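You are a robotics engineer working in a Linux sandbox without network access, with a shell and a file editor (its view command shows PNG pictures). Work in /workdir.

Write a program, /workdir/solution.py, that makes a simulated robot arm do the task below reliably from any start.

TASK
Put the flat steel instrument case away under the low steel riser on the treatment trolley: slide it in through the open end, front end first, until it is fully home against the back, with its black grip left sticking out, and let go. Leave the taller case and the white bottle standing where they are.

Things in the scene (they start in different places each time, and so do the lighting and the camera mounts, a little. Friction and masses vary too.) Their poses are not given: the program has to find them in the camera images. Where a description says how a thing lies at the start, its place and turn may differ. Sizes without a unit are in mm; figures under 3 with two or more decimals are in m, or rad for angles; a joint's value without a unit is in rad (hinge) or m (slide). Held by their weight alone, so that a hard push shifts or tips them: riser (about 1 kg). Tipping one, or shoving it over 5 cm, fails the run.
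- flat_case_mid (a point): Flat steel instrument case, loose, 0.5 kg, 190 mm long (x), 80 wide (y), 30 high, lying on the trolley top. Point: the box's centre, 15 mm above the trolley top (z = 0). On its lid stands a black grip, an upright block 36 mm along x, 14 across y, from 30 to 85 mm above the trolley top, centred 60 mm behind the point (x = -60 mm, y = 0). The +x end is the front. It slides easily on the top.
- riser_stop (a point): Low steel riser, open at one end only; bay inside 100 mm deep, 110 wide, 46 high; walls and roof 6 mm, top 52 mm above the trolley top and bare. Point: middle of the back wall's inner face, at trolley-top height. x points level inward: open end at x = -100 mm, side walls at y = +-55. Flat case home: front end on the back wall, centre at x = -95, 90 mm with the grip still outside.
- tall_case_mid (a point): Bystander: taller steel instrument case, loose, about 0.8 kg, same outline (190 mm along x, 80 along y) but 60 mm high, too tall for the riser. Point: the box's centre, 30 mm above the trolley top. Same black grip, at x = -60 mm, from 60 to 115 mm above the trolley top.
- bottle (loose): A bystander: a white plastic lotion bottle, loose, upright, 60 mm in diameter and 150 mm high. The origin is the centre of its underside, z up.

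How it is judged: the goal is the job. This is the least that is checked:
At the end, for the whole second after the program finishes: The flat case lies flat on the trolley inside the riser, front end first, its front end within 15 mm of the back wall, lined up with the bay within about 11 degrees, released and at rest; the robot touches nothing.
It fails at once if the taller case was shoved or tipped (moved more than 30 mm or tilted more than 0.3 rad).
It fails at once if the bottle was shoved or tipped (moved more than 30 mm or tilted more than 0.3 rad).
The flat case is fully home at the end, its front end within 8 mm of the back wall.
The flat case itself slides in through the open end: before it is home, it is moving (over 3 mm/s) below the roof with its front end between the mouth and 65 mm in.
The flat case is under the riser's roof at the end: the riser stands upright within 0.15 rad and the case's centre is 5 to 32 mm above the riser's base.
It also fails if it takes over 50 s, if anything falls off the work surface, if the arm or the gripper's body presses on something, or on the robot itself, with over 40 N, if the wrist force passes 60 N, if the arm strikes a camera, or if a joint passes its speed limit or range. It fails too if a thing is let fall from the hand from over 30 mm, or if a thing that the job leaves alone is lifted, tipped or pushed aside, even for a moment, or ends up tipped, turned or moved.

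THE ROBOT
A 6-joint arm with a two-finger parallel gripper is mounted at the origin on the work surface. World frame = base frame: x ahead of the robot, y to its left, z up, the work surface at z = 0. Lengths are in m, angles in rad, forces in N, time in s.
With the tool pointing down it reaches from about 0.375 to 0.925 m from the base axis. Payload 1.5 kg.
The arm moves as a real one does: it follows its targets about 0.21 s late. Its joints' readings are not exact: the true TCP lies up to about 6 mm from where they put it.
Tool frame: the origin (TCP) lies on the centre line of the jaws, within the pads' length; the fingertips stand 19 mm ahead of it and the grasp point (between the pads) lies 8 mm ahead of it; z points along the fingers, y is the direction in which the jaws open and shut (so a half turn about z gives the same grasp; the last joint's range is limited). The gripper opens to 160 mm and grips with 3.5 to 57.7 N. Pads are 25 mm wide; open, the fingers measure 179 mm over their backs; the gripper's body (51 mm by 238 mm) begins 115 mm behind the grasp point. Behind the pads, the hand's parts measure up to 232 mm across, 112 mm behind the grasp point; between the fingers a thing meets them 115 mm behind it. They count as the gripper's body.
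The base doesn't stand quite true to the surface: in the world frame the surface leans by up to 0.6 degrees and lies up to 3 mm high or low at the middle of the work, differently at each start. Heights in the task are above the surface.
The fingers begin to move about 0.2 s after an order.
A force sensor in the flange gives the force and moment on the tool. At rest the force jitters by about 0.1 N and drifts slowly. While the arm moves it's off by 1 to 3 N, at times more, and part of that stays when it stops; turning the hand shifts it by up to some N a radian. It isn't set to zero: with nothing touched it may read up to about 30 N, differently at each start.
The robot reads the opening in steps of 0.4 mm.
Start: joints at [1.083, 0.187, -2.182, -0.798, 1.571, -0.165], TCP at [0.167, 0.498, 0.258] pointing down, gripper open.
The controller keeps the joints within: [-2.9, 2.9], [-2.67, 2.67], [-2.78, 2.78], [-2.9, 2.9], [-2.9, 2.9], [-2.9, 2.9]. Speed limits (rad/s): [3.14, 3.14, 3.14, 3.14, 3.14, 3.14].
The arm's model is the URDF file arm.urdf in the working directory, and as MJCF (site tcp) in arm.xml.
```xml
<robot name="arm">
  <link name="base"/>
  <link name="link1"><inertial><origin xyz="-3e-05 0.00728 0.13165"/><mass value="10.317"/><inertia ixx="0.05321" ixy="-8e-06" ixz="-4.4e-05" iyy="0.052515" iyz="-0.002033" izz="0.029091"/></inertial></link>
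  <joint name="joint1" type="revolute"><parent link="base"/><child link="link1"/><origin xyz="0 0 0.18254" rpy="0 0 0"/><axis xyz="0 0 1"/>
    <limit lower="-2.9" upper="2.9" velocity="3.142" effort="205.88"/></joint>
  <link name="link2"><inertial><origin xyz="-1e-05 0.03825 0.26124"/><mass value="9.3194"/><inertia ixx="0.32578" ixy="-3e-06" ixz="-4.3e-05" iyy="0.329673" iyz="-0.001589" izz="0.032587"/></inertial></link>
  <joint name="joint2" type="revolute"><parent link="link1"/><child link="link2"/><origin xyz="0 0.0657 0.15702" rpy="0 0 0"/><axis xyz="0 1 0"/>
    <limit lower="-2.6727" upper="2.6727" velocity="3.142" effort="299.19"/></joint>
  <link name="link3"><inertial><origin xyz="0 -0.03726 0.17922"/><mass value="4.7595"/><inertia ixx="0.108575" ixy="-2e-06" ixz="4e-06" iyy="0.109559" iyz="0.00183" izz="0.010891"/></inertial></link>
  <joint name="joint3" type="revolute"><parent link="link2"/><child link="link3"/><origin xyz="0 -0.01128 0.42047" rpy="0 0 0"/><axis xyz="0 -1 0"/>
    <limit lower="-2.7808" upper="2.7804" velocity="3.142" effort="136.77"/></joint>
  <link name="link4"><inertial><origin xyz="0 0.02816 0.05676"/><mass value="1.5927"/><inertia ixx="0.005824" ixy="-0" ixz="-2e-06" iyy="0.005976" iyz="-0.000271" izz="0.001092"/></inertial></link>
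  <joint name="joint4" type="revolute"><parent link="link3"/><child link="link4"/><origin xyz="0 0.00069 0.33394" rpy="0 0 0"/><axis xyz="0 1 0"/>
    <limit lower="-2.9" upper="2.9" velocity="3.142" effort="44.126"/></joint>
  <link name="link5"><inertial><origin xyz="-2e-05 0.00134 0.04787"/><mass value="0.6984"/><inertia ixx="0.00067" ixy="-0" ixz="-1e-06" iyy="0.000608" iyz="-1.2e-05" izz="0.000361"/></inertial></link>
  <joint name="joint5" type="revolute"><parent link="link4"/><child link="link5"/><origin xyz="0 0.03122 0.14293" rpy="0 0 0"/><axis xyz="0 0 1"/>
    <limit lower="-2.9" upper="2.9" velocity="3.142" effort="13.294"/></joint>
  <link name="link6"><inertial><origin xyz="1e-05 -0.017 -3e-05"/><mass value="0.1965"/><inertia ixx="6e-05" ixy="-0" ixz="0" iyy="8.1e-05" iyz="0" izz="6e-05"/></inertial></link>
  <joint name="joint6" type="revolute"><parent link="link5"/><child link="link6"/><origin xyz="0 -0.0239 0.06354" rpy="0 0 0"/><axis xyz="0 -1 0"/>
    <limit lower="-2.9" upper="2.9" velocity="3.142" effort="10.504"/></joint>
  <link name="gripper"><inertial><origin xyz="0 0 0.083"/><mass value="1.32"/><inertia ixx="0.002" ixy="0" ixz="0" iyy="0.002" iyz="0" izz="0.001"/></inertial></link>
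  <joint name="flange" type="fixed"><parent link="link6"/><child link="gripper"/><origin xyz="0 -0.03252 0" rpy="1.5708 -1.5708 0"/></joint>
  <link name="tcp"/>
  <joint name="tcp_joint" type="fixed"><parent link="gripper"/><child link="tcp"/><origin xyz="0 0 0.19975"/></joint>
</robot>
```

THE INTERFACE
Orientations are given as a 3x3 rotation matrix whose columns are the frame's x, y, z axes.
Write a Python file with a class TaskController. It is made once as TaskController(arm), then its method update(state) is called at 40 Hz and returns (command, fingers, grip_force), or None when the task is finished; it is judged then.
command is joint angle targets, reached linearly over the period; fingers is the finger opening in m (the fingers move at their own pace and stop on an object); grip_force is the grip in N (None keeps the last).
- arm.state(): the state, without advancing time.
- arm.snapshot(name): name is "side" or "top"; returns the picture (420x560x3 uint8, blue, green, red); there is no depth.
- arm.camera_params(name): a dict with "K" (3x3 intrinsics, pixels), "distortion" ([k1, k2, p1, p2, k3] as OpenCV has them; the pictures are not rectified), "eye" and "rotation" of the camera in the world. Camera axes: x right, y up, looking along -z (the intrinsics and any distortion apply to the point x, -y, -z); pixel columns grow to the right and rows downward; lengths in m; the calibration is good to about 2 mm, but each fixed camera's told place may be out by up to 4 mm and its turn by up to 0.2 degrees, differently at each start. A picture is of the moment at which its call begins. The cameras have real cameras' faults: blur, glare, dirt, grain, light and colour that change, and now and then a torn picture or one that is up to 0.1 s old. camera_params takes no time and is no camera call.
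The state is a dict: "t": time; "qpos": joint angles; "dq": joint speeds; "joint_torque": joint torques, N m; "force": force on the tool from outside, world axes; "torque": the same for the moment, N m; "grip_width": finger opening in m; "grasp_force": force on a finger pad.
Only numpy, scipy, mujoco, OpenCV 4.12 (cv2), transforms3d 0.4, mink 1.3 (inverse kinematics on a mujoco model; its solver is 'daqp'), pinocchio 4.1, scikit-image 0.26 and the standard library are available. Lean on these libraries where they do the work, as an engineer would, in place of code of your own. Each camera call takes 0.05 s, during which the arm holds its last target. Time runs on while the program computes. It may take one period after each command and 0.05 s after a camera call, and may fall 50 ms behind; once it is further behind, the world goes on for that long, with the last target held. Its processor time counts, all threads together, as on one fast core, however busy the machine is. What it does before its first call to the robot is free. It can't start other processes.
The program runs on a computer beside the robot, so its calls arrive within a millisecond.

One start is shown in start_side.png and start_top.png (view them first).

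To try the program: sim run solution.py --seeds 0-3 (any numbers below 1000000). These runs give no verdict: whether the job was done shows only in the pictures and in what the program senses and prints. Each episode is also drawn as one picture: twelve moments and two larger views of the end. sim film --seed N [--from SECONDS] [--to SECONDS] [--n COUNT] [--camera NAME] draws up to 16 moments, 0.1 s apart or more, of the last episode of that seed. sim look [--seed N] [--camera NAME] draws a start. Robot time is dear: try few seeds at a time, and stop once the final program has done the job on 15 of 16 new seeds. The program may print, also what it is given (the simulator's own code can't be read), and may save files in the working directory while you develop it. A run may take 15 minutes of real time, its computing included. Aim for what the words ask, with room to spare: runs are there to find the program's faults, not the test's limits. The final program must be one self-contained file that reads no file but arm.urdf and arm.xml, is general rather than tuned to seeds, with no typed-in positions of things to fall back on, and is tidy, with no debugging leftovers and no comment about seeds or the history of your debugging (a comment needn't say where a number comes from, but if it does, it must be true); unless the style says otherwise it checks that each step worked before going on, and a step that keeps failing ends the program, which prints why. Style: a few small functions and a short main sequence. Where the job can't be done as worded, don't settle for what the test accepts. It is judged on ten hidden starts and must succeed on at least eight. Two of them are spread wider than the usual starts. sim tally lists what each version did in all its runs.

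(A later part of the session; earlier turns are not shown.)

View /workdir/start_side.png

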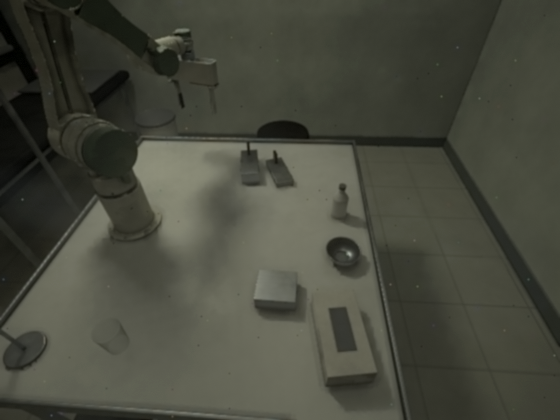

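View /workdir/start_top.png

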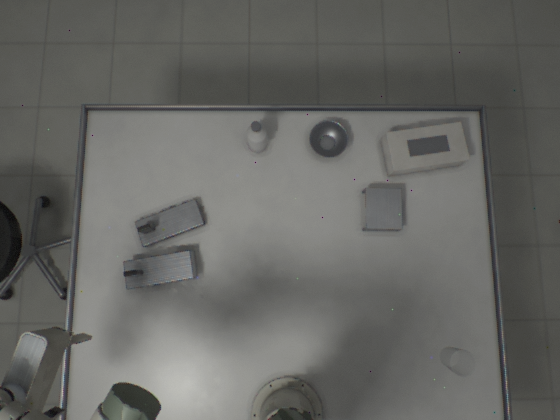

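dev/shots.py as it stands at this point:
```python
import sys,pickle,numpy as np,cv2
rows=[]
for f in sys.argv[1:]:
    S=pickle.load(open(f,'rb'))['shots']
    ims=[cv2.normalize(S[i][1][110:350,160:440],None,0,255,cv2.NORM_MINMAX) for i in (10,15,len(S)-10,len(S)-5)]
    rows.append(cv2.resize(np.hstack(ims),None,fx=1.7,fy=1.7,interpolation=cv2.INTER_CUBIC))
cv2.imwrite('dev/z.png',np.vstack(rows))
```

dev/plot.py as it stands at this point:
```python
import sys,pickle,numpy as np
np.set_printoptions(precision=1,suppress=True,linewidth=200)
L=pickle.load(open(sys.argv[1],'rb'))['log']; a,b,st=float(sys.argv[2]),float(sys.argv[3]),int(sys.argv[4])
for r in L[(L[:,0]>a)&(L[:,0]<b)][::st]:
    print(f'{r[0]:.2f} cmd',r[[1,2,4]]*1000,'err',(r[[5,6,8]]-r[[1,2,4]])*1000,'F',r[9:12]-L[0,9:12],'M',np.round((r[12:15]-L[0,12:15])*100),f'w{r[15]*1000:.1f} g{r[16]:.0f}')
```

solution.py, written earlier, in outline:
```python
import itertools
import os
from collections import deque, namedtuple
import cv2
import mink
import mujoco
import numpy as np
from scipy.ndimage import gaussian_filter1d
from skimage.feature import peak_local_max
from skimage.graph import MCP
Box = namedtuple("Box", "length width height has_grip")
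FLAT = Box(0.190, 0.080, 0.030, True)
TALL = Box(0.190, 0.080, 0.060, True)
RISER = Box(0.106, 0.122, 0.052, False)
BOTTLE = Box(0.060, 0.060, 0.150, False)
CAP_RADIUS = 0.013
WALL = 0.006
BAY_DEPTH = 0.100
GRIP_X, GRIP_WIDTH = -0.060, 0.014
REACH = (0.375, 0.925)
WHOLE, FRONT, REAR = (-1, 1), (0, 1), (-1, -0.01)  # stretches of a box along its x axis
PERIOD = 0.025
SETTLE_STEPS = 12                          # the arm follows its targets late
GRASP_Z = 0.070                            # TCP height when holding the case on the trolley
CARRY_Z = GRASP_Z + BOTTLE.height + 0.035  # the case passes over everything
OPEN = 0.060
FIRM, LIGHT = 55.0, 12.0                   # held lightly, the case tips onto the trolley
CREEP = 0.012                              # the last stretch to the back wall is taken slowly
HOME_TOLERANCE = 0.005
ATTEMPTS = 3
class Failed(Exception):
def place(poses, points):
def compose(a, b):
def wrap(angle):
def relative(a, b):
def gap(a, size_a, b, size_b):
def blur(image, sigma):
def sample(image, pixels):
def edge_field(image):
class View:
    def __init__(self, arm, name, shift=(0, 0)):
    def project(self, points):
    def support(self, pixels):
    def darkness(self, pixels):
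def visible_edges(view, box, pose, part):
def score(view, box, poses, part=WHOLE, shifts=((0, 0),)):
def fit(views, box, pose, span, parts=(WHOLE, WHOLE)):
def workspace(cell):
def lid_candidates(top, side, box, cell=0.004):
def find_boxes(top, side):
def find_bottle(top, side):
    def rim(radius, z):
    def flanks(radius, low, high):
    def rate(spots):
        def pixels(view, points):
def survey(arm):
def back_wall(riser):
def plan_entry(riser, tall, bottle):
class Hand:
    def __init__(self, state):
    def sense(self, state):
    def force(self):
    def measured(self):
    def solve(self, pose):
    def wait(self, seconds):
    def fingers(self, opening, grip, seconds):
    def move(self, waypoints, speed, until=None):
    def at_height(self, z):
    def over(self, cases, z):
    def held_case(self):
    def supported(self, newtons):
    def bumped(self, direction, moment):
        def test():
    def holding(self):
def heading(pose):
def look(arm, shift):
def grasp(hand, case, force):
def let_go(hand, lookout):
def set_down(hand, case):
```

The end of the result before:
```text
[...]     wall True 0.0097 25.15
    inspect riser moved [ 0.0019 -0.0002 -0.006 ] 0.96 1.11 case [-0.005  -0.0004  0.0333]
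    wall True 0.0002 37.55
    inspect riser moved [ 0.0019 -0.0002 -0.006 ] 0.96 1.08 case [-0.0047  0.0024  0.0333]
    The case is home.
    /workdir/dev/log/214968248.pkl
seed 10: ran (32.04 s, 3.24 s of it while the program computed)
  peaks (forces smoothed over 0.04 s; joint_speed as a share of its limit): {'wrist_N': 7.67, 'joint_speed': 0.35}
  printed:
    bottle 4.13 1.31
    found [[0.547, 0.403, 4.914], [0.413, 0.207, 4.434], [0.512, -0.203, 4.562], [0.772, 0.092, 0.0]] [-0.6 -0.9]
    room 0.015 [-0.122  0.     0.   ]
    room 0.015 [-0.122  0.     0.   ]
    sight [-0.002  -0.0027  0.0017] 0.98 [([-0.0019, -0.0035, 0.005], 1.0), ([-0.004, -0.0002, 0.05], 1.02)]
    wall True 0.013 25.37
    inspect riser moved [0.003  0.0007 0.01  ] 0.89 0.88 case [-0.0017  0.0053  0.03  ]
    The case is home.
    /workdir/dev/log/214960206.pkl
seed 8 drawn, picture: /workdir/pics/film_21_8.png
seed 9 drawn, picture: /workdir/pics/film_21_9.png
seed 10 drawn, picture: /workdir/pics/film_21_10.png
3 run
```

```bash
cd /workdir; python dev/shots.py dev/log/214927568.pkl dev/log/214968248.pkl dev/log/214960206.pkl; python dev/plot.py dev/log/214968248.pkl 18 26.5 5;  python dev/plot.py dev/log/214968248.pkl 35.8 38.5 2
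```

View /workdir/dev/z.png

```text
18.02 cmd [532.8 104.4  70. ] err [ 0.9 -0.1 -0. ] F [-1.9  1.4  7.2] M [-22.  83. -19.] w13.9 g55
18.15 cmd [532.8 104.4  70. ] err [ 0.9 -0.1  0. ] F [-0.6  1.6  4.1] M [-10.  41. -18.] w13.9 g55
18.27 cmd [532.8 104.4  70.2] err [ 0.8 -0.1 -0.1] F [-0.3  1.   1.1] M [-3. 16. -7.] w13.9 g12
18.40 cmd [532.8 104.4  71.8] err [ 0.3 -0.1 -1.8] F [ 0.9  0.8 -0.4] M [-10. -29.  -1.] w13.9 g12
18.52 cmd [532.8 104.4  72. ] err [-0.6  0.  -1.7] F [ 0.2  0.7 -2.8] M [-10. -19.  -0.] w13.9 g12
18.65 cmd [532.8 104.4  72. ] err [-0.9  0.2 -1. ] F [ 0.2  1.  -4.1] M [ 5. -6. -4.] w13.9 g12
18.77 cmd [532.8 104.4  72. ] err [-0.8  0.2 -0.8] F [-0.   0.9 -4.4] M [14.  2. -7.] w13.9 g12
19.40 cmd [532.2 103.7  72. ] err [ 0.3  0.7 -0.2] F [ 0.   0.8 -4.8] M [24.  7. -6.] w13.9 g12
19.52 cmd [530.5 101.6  72. ] err [ 2.2  2.5 -0.1] F [-0.2  1.2 -4.9] M [24. 11. -8.] w13.9 g12
19.65 cmd [528.9  99.9  72. ] err [3.5 3.  0.5] F [ 0.1  1.2 -4.7] M [25.  3. -5.] w13.9 g12
19.77 cmd [528.8  99.8  72. ] err [1.7 1.3 0.3] F [ 0.1  1.3 -3.8] M [15.  3. -4.] w13.9 g12
19.90 cmd [528.8  99.8  72. ] err [0.7 0.3 0.2] F [ 0.2  1.1 -4.1] M [15.  2. -4.] w13.9 g12
20.02 cmd [528.8  99.8  72. ] err [0.4 0.  0.2] F [ 0.1  1.5 -4. ] M [14.  0. -5.] w13.9 g12
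20.15 cmd [529.8  99.1  72. ] err [-0.7  0.6  0.2] F [ 0.1  1.5 -4.1] M [13. -2. -4.] w13.9 g12
20.27 cmd [532.8  97.   72. ] err [-3.6  2.6  0.2] F [ 0.2  1.9 -3.7] M [16. -2. -2.] w13.9 g12
20.40 cmd [535.9  94.8  72. ] err [-5.2  3.5  0.3] F [-0.9  1.7 -3.6] M [16.  7. -8.] w13.9 g12
20.52 cmd [539.   92.5  72. ] err [-5.2  3.9  0.4] F [-0.4  0.7 -4.1] M [20.  6. -6.] w13.9 g12
20.65 cmd [541.7  89.6  72. ] err [-4.9  4.5  0.3] F [ 0.1  1.6 -3.7] M [15.  4. -7.] w13.9 g12
20.77 cmd [544.   86.1  72. ] err [-4.3  5.6  0.2] F [-0.3  1.4 -3.6] M [14.  2. -6.] w13.9 g12
20.90 cmd [545.3  81.4  72. ] err [-3.   7.2  0.2] F [-0.1  1.5 -3.1] M [11.  0. -6.] w13.9 g12
21.02 cmd [545.9  76.4  72. ] err [-1.8  8.2  0.1] F [ 0.   1.5 -3.3] M [ 9. -2. -5.] w13.9 g12
21.15 cmd [546.5  71.5  72. ] err [-1.2  8.5  0.1] F [-0.4  1.8 -3.3] M [ 7. -3. -6.] w13.9 g12
21.27 cmd [547.1  66.5  72. ] err [-1.1  8.6  0.1] F [-0.5  1.7 -2.9] M [ 5. -3. -5.] w13.9 g12
21.40 cmd [547.7  61.6  72. ] err [-1.   8.7  0.1] F [-0.4  1.6 -2.1] M [ 4. -3. -5.] w13.9 g12
21.52 cmd [548.2  56.6  72. ] err [-0.9  8.7  0.1] F [-0.6  2.  -2.7] M [ 3. -4. -5.] w13.9 g12
21.65 cmd [548.8  51.6  72. ] err [-0.9  8.7  0.1] F [-0.5  1.9 -2.6] M [ 2. -4. -6.] w13.9 g12
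21.77 cmd [549.4  46.7  72. ] err [-0.9  8.8  0.1] F [-0.4  1.6 -2. ] M [ 0. -4. -5.] w13.9 g12
21.90 cmd [550.   41.7  72. ] err [-0.9  8.8  0.1] F [ 0.1  1.7 -2. ] M [-1. -5. -5.] w13.9 g12
22.02 cmd [550.6  36.8  72. ] err [-0.9  8.8  0.1] F [ 0.   1.7 -1.6] M [-2. -4. -5.] w13.9 g12
22.15 cmd [551.1  31.8  72. ] err [-0.9  8.8  0.1] F [-0.3  1.9 -1.7] M [-3. -4. -5.] w13.9 g12
22.27 cmd [551.7  26.9  72. ] err [-1.   8.8  0. ] F [-0.6  1.7 -1.7] M [-2. -5. -5.] w13.9 g12
22.40 cmd [552.3  21.9  72. ] err [-1.   8.8  0. ] F [-0.4  2.  -1.7] M [-4. -5. -5.] w13.9 g12
22.52 cmd [552.9  16.9  72. ] err [-1.   8.8  0. ] F [ 0.1  1.8 -1.7] M [-4. -5. -5.] w13.9 g12
22.65 cmd [553.5  12.   72. ] err [-1.   8.8 -0. ] F [-0.2  1.8 -2. ] M [-3. -5. -5.] w13.9 g12
22.77 cmd [554.1   7.   72. ] err [-1.   8.8 -0. ] F [-0.3  1.7 -1.5] M [-3. -5. -5.] w13.9 g12
22.90 cmd [554.6   2.1  72. ] err [-1.   8.8 -0. ] F [-0.6  2.2 -1.9] M [-3. -5. -5.] w13.9 g12
23.02 cmd [555.2  -2.9  72. ] err [-1.   8.8 -0. ] F [-0.3  1.7 -1.7] M [-4. -4. -5.] w13.9 g12
23.15 cmd [555.7  -7.1  72. ] err [-0.9  8.  -0. ] F [-0.8  1.6 -1.4] M [-3. -5. -5.] w13.9 g12
23.27 cmd [555.7  -7.4  72. ] err [-0.4  3.6 -0. ] F [-0.2  1.4 -1.7] M [-8. -5. -6.] w13.9 g12
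23.40 cmd [555.7  -7.4  72. ] err [-0.1  1.1 -0. ] F [-0.3  2.1 -1.8] M [-7. -4. -6.] w13.9 g12
23.52 cmd [555.7  -7.4  72. ] err [-0.1  0.5 -0. ] F [ 0.1  1.9 -2. ] M [-5. -3. -6.] w13.9 g12
23.65 cmd [555.8  -7.8  72. ] err [-0.1  0.8 -0. ] F [-0.1  1.9 -1.7] M [-5. -1. -6.] w13.9 g12
23.77 cmd [556.   -9.1  72. ] err [-0.3  1.8 -0. ] F [-0.  2. -2.] M [-3. -1. -6.] w13.9 g12
23.90 cmd [556.1 -10.3  72. ] err [-0.3  2.2 -0. ] F [ 0.   1.8 -1.8] M [-2. -4. -5.] w13.9 g12
24.02 cmd [556.3 -11.6  72. ] err [-0.3  2.2  0. ] F [-0.   1.6 -1.7] M [-3. -3. -4.] w13.9 g12
24.15 cmd [556.5 -12.8  72. ] err [-0.3  2.2  0. ] F [-0.4  1.6 -2.1] M [-2. -4. -4.] w13.9 g12
24.27 cmd [556.6 -14.   72. ] err [-0.3  2.2  0. ] F [-0.   2.  -1.7] M [-4. -3. -5.] w13.9 g12
24.40 cmd [556.8 -15.3  72. ] err [-0.3  2.2  0. ] F [-0.1  1.6 -1.8] M [-2. -3. -4.] w13.9 g12
24.52 cmd [556.9 -16.5  72. ] err [-0.3  2.2  0. ] F [ 0.   1.6 -2.1] M [-4. -4. -5.] w13.9 g12
24.65 cmd [557.1 -17.8  72. ] err [-0.2  2.2  0. ] F [-0.3  1.7 -1.7] M [-4. -3. -5.] w13.9 g12
24.77 cmd [557.2 -19.   72. ] err [-0.2  2.2  0. ] F [ 0.2  1.9 -1.5] M [-4. -3. -4.] w13.9 g12
24.90 cmd [557.1 -17.   72. ] err [ 0.  -0.1 -0. ] F [-0.4  4.1 -1.2] M [ 49.   3. -11.] w13.9 g12
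25.02 cmd [557.1 -17.   72. ] err [-0.  -0.7 -0.1] F [-0.2  2.4 -2.4] M [ 18. -12.  -5.] w13.9 g12
25.15 cmd [557.1 -17.   72. ] err [ 0.  -0.7 -0.1] F [ 0.   2.4 -2.4] M [ 19. -12.  -3.] w13.9 g12
25.27 cmd [557.1 -17.   72. ] err [ 0.  -0.7 -0.1] F [-0.1  2.  -2.2] M [ 18. -14.  -1.] w13.9 g12
25.40 cmd [557.1 -17.   72. ] err [ 0.3 -1.   0.2] F [-0.3  1.3 -0.2] M [ 5.  3. -6.] w18.3 g0
25.52 cmd [557.1 -17.   72. ] err [ 0.1 -0.8  0.1] F [-0.1  0.8 -0.5] M [ 3.  5. -6.] w40.9 g0
25.65 cmd [557.1 -17.   72. ] err [ 0.2 -0.5  0.1] F [-0.3  0.8 -0.3] M [ 2.  4. -5.] w58.0 g0
25.77 cmd [557.1 -17.   72. ] err [ 0.4 -0.3  0.2] F [ 0.1  0.7 -0.2] M [ 2.  3. -6.] w59.9 g0
25.90 cmd [557.1 -17.   72. ] err [ 0.3 -0.2  0.1] F [ 0.1  0.6 -0.2] M [ 2.  3. -5.] w59.9 g0
26.02 cmd [557.1 -17.   75.4] err [ 0.3  0.1 -3.3] F [-0.2  0.8 -0.2] M [ 3.  4. -5.] w59.9 g0
26.15 cmd [557.1 -17.   90.6] err [ -0.3   0.1 -17.9] F [-0.1  0.5 -1.4] M [ 1.  4. -5.] w59.9 g0
26.27 cmd [557.1 -17.  120.1] err [ -1.3   0.2 -40. ] F [-0.3  0.6 -2.1] M [ 2.  3. -5.] w59.9 g0
26.40 cmd [557.1 -17.  156.2] err [ -1.9   0.3 -56.7] F [-0.2  0.9 -2.3] M [ 2.  4. -5.] w59.9 g0
35.83 cmd [558.1 -11.4  70. ] err [ 0.2 -0.1  0.6] F [-0.   0.7  0.1] M [ 1.  4. -5.] w59.9 g0
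35.88 cmd [558.1 -11.4  70. ] err [ 0.2 -0.1  0.5] F [-0.4  1.   0.1] M [ 2.  4. -6.] w59.9 g0
35.92 cmd [558.1 -11.4  70. ] err [ 0.2 -0.1  0.4] F [-0.4  1.   0.2] M [ 2.  4. -6.] w59.9 g0
35.98 cmd [558.1 -11.4  70. ] err [ 0.2 -0.1  0.4] F [-0.4  1.1  0.1] M [ 2.  5. -6.] w58.4 g0
36.02 cmd [558.1 -11.4  70. ] err [ 0.2 -0.1  0.3] F [-0.4  1.2  0.2] M [ 2.  5. -5.] w51.6 g0
36.08 cmd [558.1 -11.4  70. ] err [ 0.1 -0.1  0.2] F [-0.2  1.  -0.2] M [ 2.  4. -6.] w42.9 g0
36.12 cmd [558.1 -11.4  70. ] err [ 0.1 -0.   0.2] F [-0.2  0.8  0. ] M [ 1.  5. -6.] w33.0 g0
36.17 cmd [558.1 -11.4  70. ] err [ 0.1 -0.   0.1] F [-0.2  1.  -0. ] M [ 1.  4. -6.] w23.0 g0
36.23 cmd [558.1 -11.4  70. ] err [-0.1 -0.1  0.1] F [-2.3  2.   2.1] M [  2.  66. -32.] w14.3 g12
36.27 cmd [558.1 -11.4  70. ] err [ 0.  -0.1  0. ] F [-0.8  0.5  0.4] M [-1. 21. -7.] w13.9 g12
36.33 cmd [558.1 -11.4  70. ] err [ 0.  -0.1  0. ] F [-0.2  0.7 -0. ] M [-5.  9. -7.] w13.9 g12
36.38 cmd [558.1 -11.4  70. ] err [-0.  -0.1  0. ] F [-0.5  0.6  0.2] M [-5.  7. -8.] w13.9 g12
36.42 cmd [558.1 -11.4  70. ] err [ 0.  -0.1  0. ] F [-0.3  0.6  0.5] M [-5.  8. -7.] w13.9 g12
36.48 cmd [558.1 -11.4  70. ] err [ 0.  -0.1  0. ] F [-0.   0.7  0.3] M [-5.  9. -7.] w13.9 g12
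36.52 cmd [558.1 -11.4  70. ] err [ 0.  -0.1  0. ] F [-0.4  0.6  0.3] M [-5. 10. -7.] w13.9 g12
36.58 cmd [558.1 -11.4  70. ] err [ 0.  -0.1  0. ] F [-0.8  0.8  0.5] M [-5. 11. -7.] w13.9 g12
36.62 cmd [558.1 -11.4  70. ] err [ 0.  -0.1  0. ] F [-0.5  0.8  0.5] M [-4. 12. -8.] w13.9 g12
36.67 cmd [558.1 -11.4  70. ] err [ 0.  -0.1  0. ] F [-0.6  0.7  0.5] M [-4. 13. -7.] w13.9 g12
36.73 cmd [558.1 -11.4  70. ] err [-0.  -0.1  0. ] F [-0.9  0.7  0.6] M [-4. 15. -7.] w13.9 g12
36.77 cmd [558.1 -11.4  70. ] err [-0.  -0.1  0. ] F [-0.6  0.6  0.6] M [-4. 15. -7.] w13.9 g12
36.83 cmd [558.1 -11.4  70. ] err [-0.  -0.1  0. ] F [-0.7  0.7  1. ] M [-4. 16. -7.] w13.9 g12
36.88 cmd [558.1 -11.4  70. ] err [ 0.  -0.1  0. ] F [-0.8  0.4  1. ] M [-4. 17. -7.] w13.9 g12
36.92 cmd [558.1 -11.4  70. ] err [-0.  -0.1  0. ] F [-0.5  0.5  0.8] M [-4. 18. -7.] w13.9 g12
36.98 cmd [558.2 -11.6  70. ] err [-0.   0.1  0. ] F [-0.9  0.4  1. ] M [-4. 18. -7.] w13.9 g12
37.02 cmd [558.2 -12.1  70. ] err [-0.1  0.6  0. ] F [-0.7  0.9  1.2] M [-3. 19. -7.] w13.9 g12
37.08 cmd [558.3 -12.6  70. ] err [-0.2  1.1  0. ] F [-0.8  0.7  1.1] M [-3. 20. -7.] w13.9 g12
37.12 cmd [558.4 -13.1  70. ] err [-0.2  1.6  0. ] F [-1.2  0.5  1.4] M [-3. 23. -8.] w13.9 g12
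37.17 cmd [558.4 -13.6  70. ] err [-0.3  2.1  0. ] F [-1.4  0.9  1.4] M [ -1.  27. -10.] w13.9 g12
37.23 cmd [558.5 -14.1  70. ] err [-0.3  2.5  0. ] F [-1.4  1.9  2.2] M [ 15.  34. -11.] w13.9 g12
37.27 cmd [558.2 -11.6  70. ] err [ 0.  -0.1  0. ] F [-0.6  2.2  1.8] M [ 23.  25. -11.] w13.9 g12
37.33 cmd [558.2 -11.6  70. ] err [ 0.1 -0.1  0. ] F [-0.9  3.3  2.8] M [ 43.  32. -14.] w13.9 g12
37.38 cmd [558.2 -11.6  70. ] err [ 0.1 -0.1  0. ] F [-0.6  3.2  2.3] M [ 37.  25. -13.] w13.9 g12
37.42 cmd [558.2 -11.6  70. ] err [ 0.1 -0.1  0. ] F [-0.8  2.9  2.1] M [ 36.  26. -14.] w13.9 g12
37.48 cmd [558.2 -11.6  70. ] err [ 0.1 -0.1  0. ] F [-0.7  2.9  2.5] M [ 40.  28. -13.] w13.9 g12
37.52 cmd [558.2 -11.6  70. ] err [ 0.1 -0.1  0. ] F [-0.6  3.   2.3] M [ 37.  25. -14.] w13.9 g12
37.58 cmd [558.2 -11.6  70. ] err [ 0.1 -0.1  0. ] F [-0.9  3.4  2.4] M [ 42.  27. -13.] w13.9 g12
37.62 cmd [558.2 -11.6  70. ] err [ 0.1 -0.1  0. ] F [-0.7  3.4  2.1] M [ 41.  24. -13.] w13.9 g12
37.67 cmd [558.2 -11.6  70. ] err [ 0.1 -0.1  0. ] F [-0.8  3.7  2.5] M [ 46.  24. -13.] w13.9 g12
37.73 cmd [558.2 -11.6  70. ] err [ 0.1 -0.1  0. ] F [-0.7  3.7  2.2] M [ 47.  23. -12.] w13.9 g12
37.77 cmd [558.2 -11.6  70. ] err [-0.1 -0.9 -0.1] F [-0.4  0.4 -0.3] M [-7.  4. -6.] w15.5 g0
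37.83 cmd [558.2 -11.6  70. ] err [-0.3 -1.5 -0.2] F [ 0.1 -0.1 -0.4] M [-4.  4. -5.] w22.2 g0
37.88 cmd [558.2 -11.6  70. ] err [-0.2 -1.2 -0.1] F [ 0.2  1.  -0.1] M [ 4.  2. -5.] w31.0 g0
37.92 cmd [558.2 -11.6  70. ] err [-0.1 -1.  -0.1] F [ 0.2  1.  -0.1] M [ 6.  2. -5.] w40.9 g0
37.98 cmd [558.2 -11.6  70. ] err [-0.2 -1.3 -0.2] F [ 0.6  0.4 -0.1] M [ 0.  3. -5.] w50.8 g0
38.02 cmd [558.2 -11.6  70. ] err [-0.2 -1.1 -0.1] F [ 0.  1. -0.] M [ 3.  4. -5.] w56.8 g0
38.08 cmd [558.2 -11.6  70. ] err [-0.1 -1.  -0.1] F [0.  0.7 0.3] M [ 2.  3. -6.] w58.8 g0
38.12 cmd [558.2 -11.6  70. ] err [-0.2 -0.9 -0.2] F [ 0.1  0.7 -0.2] M [ 2.  4. -5.] w59.5 g0
38.17 cmd [558.2 -11.6  70. ] err [-0.2 -0.7 -0.2] F [-0.1  1.2 -0.3] M [ 2.  4. -6.] w59.9 g0
38.23 cmd [558.2 -11.6  70. ] err [-0.1 -0.5 -0.1] F [ 0.2  0.9 -0.3] M [ 2.  3. -5.] w59.9 g0
38.27 cmd [558.2 -11.6  70. ] err [-0.1 -0.4 -0.2] F [-0.2  0.9 -0.2] M [ 1.  3. -5.] w59.9 g0
38.33 cmd [558.2 -11.6  70.3] err [-0.1 -0.3 -0.4] F [ 0.1  0.9 -0.2] M [ 3.  4. -5.] w59.9 g0
38.38 cmd [558.2 -11.6  71.2] err [-0.1 -0.2 -1.3] F [-0.   0.7 -0.1] M [ 2.  4. -5.] w59.9 g0
38.42 cmd [558.2 -11.6  73.5] err [-0.1 -0.2 -3.6] F [-0.   0.7 -0.3] M [ 2.  3. -5.] w59.9 g0
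38.48 cmd [558.2 -11.6  77.8] err [-0.1 -0.1 -7.9] F [ 0.2  0.8 -0.4] M [ 2.  3. -5.] w59.9 g0
```

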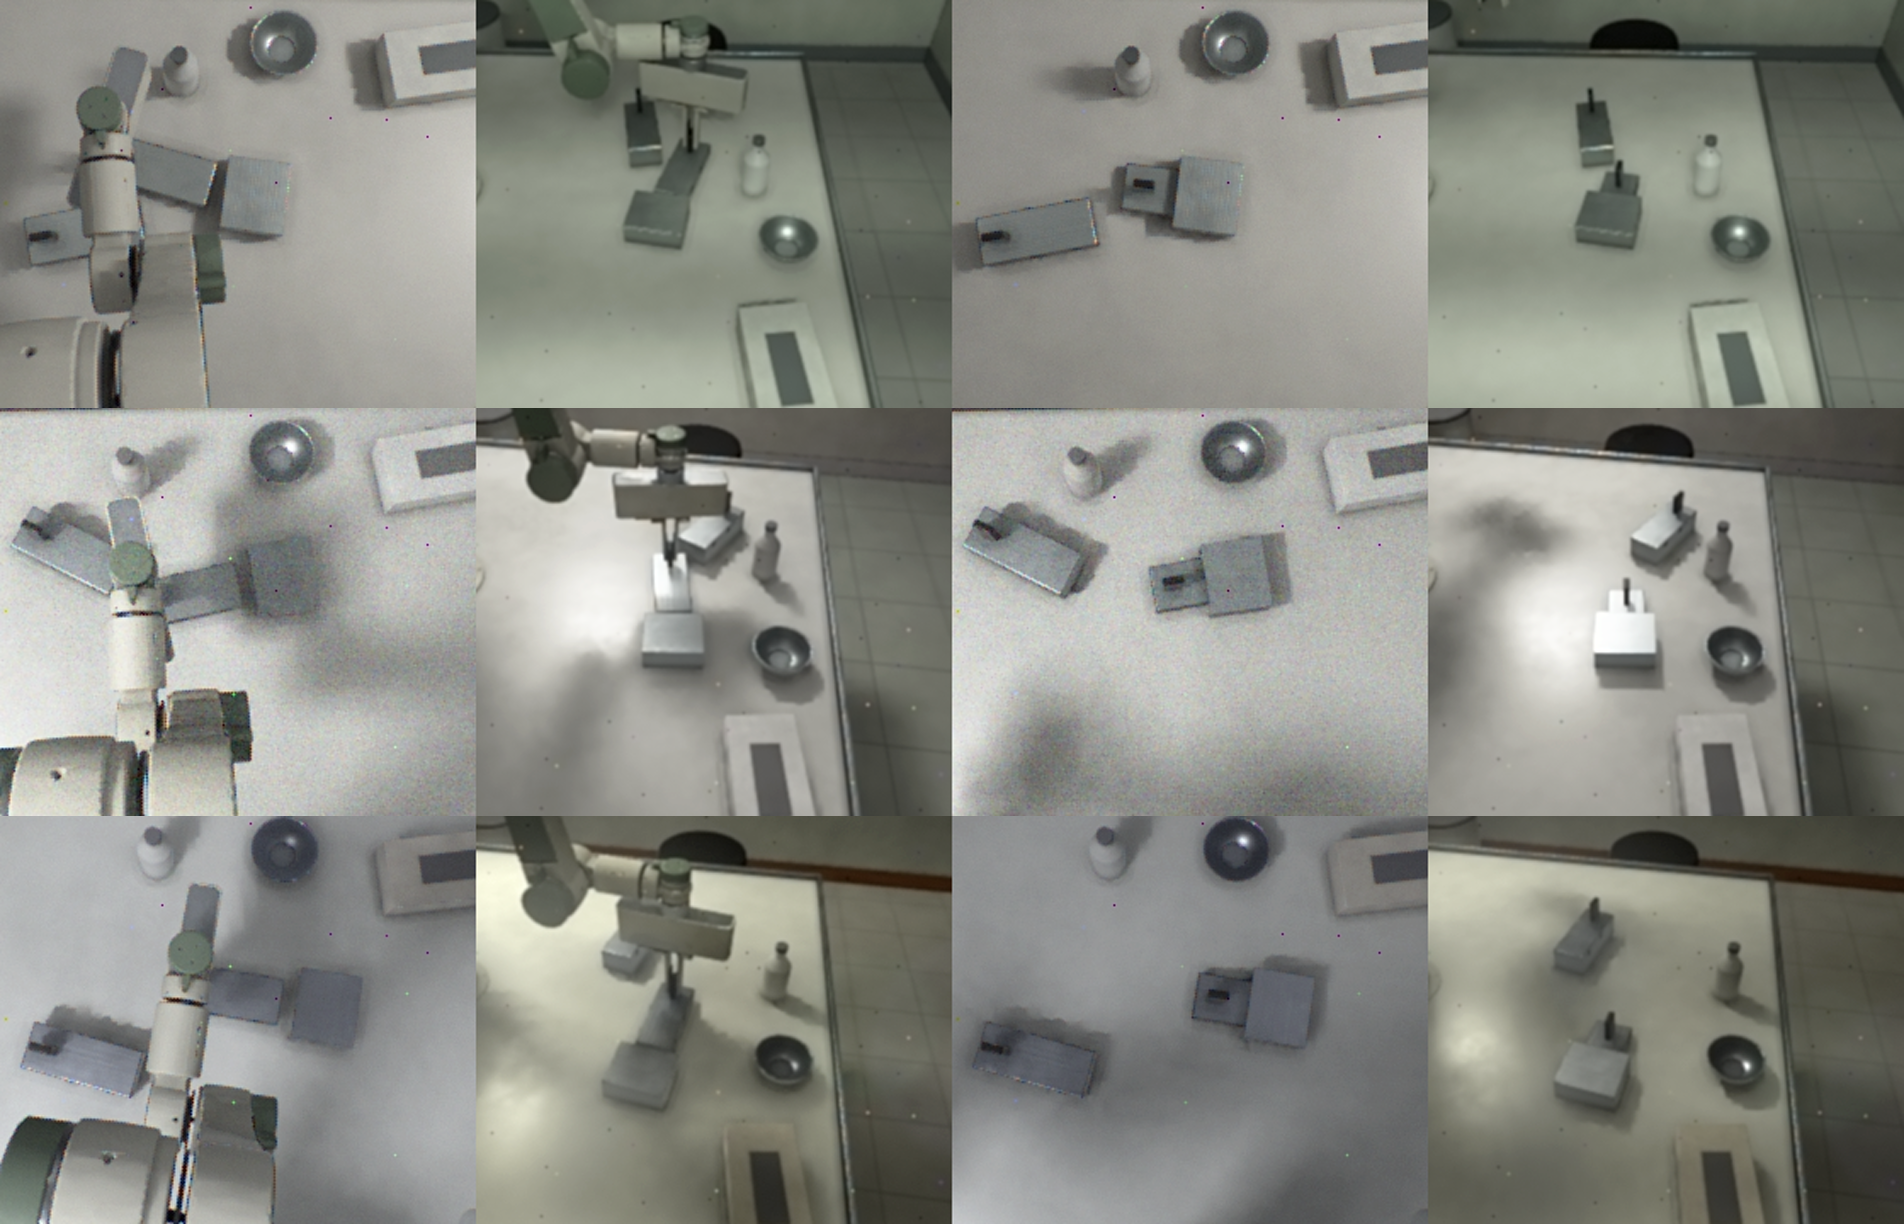

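```bash
cd /workdir; cat > dev/t6.py <<'E'
import sys,pickle,glob; sys.path.insert(0,'.')
from solution import *
np.set_printoptions(precision=1,suppress=True,linewidth=200)
class A:
    def __init__(s,d,k): s.d=d; s.S=[i for n,i in d['shots']][k:]
    def camera_params(s,n): return s.d[n+'_p']
    def snapshot(s,n): return s.S.pop(0)
for f in sorted(glob.glob('dev/log/*.pkl')):
    d=pickle.load(open(f,'rb')); v0=look(A(d,0),(0,0)); (flat,_),_,(riser,_)=find_boxes(*v0); sh=v0[1].shift
    if relative(riser,flat)[0]>0: riser=riser+[0,0,np.pi]
    V=look(A(d,-10),sh); o=f+' top-only riser0 '+str(relative(riser,fit(v0[:1],RISER,riser,(.004,.004,.04))[0])*1000)
    for vs in (V,V[:1],V[1:]):
        bay,q=fit(vs,RISER,riser,(.007,.007,.06)); home=compose(back_wall(bay),[-.095,0,0])
        c,q2=fit(vs,FLAT,compose(home,[-.005,0,0]),(.012,.012,.1),(REAR,REAR))
        o+=f' | {relative(riser,bay)*1000} {relative(home,c)*1000} {q2:.2f}'
    print(o)
E
python dev/t6.py
```

```text
dev/log/214927568.pkl top-only riser0 [ 0.9 -1.  -5.3] | [ 1.  -0.1  2. ] [-0.1  3.  26.7] 1.02 | [ 1.8 -1.  -4. ] [-0.3  1.   6.7] 1.03 | [-1.7  2.4 16. ] [ 3.5  3.7 26.7] 1.06
dev/log/214959118.pkl top-only riser0 [ 0.2  0.4 -8. ] | [-0.5 -0.2 -6. ] [ 0.9  2.6 16.7] 0.89 | [  0.    0.2 -18. ] [ 1.2  2.2 53.3] 1.12 | [-2.7 -0.6 -2. ] [  1.1   0.9 -36.7] 0.73
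dev/log/214960206.pkl top-only riser0 [ 0.7 -2.2  4. ] | [ 3.   0.7 10. ] [-1.7  5.3 30. ] 0.88 | [ 4.1 -2.2 10. ] [ -2.7   0.7 -16.7] 1.28 | [1.2 1.4 8. ] [ 2.4 10.8 96.7] 0.60
dev/log/214968248.pkl top-only riser0 [-0.4  1.   8. ] | [ 1.9 -0.2 -6. ] [-4.7  2.4 33.3] 1.08 | [2.  0.9 0. ] [-4.9  0.8 33.3] 1.40 | [  1.6  -0.7 -18. ] [-5.6  2.1 43.3] 0.77
```

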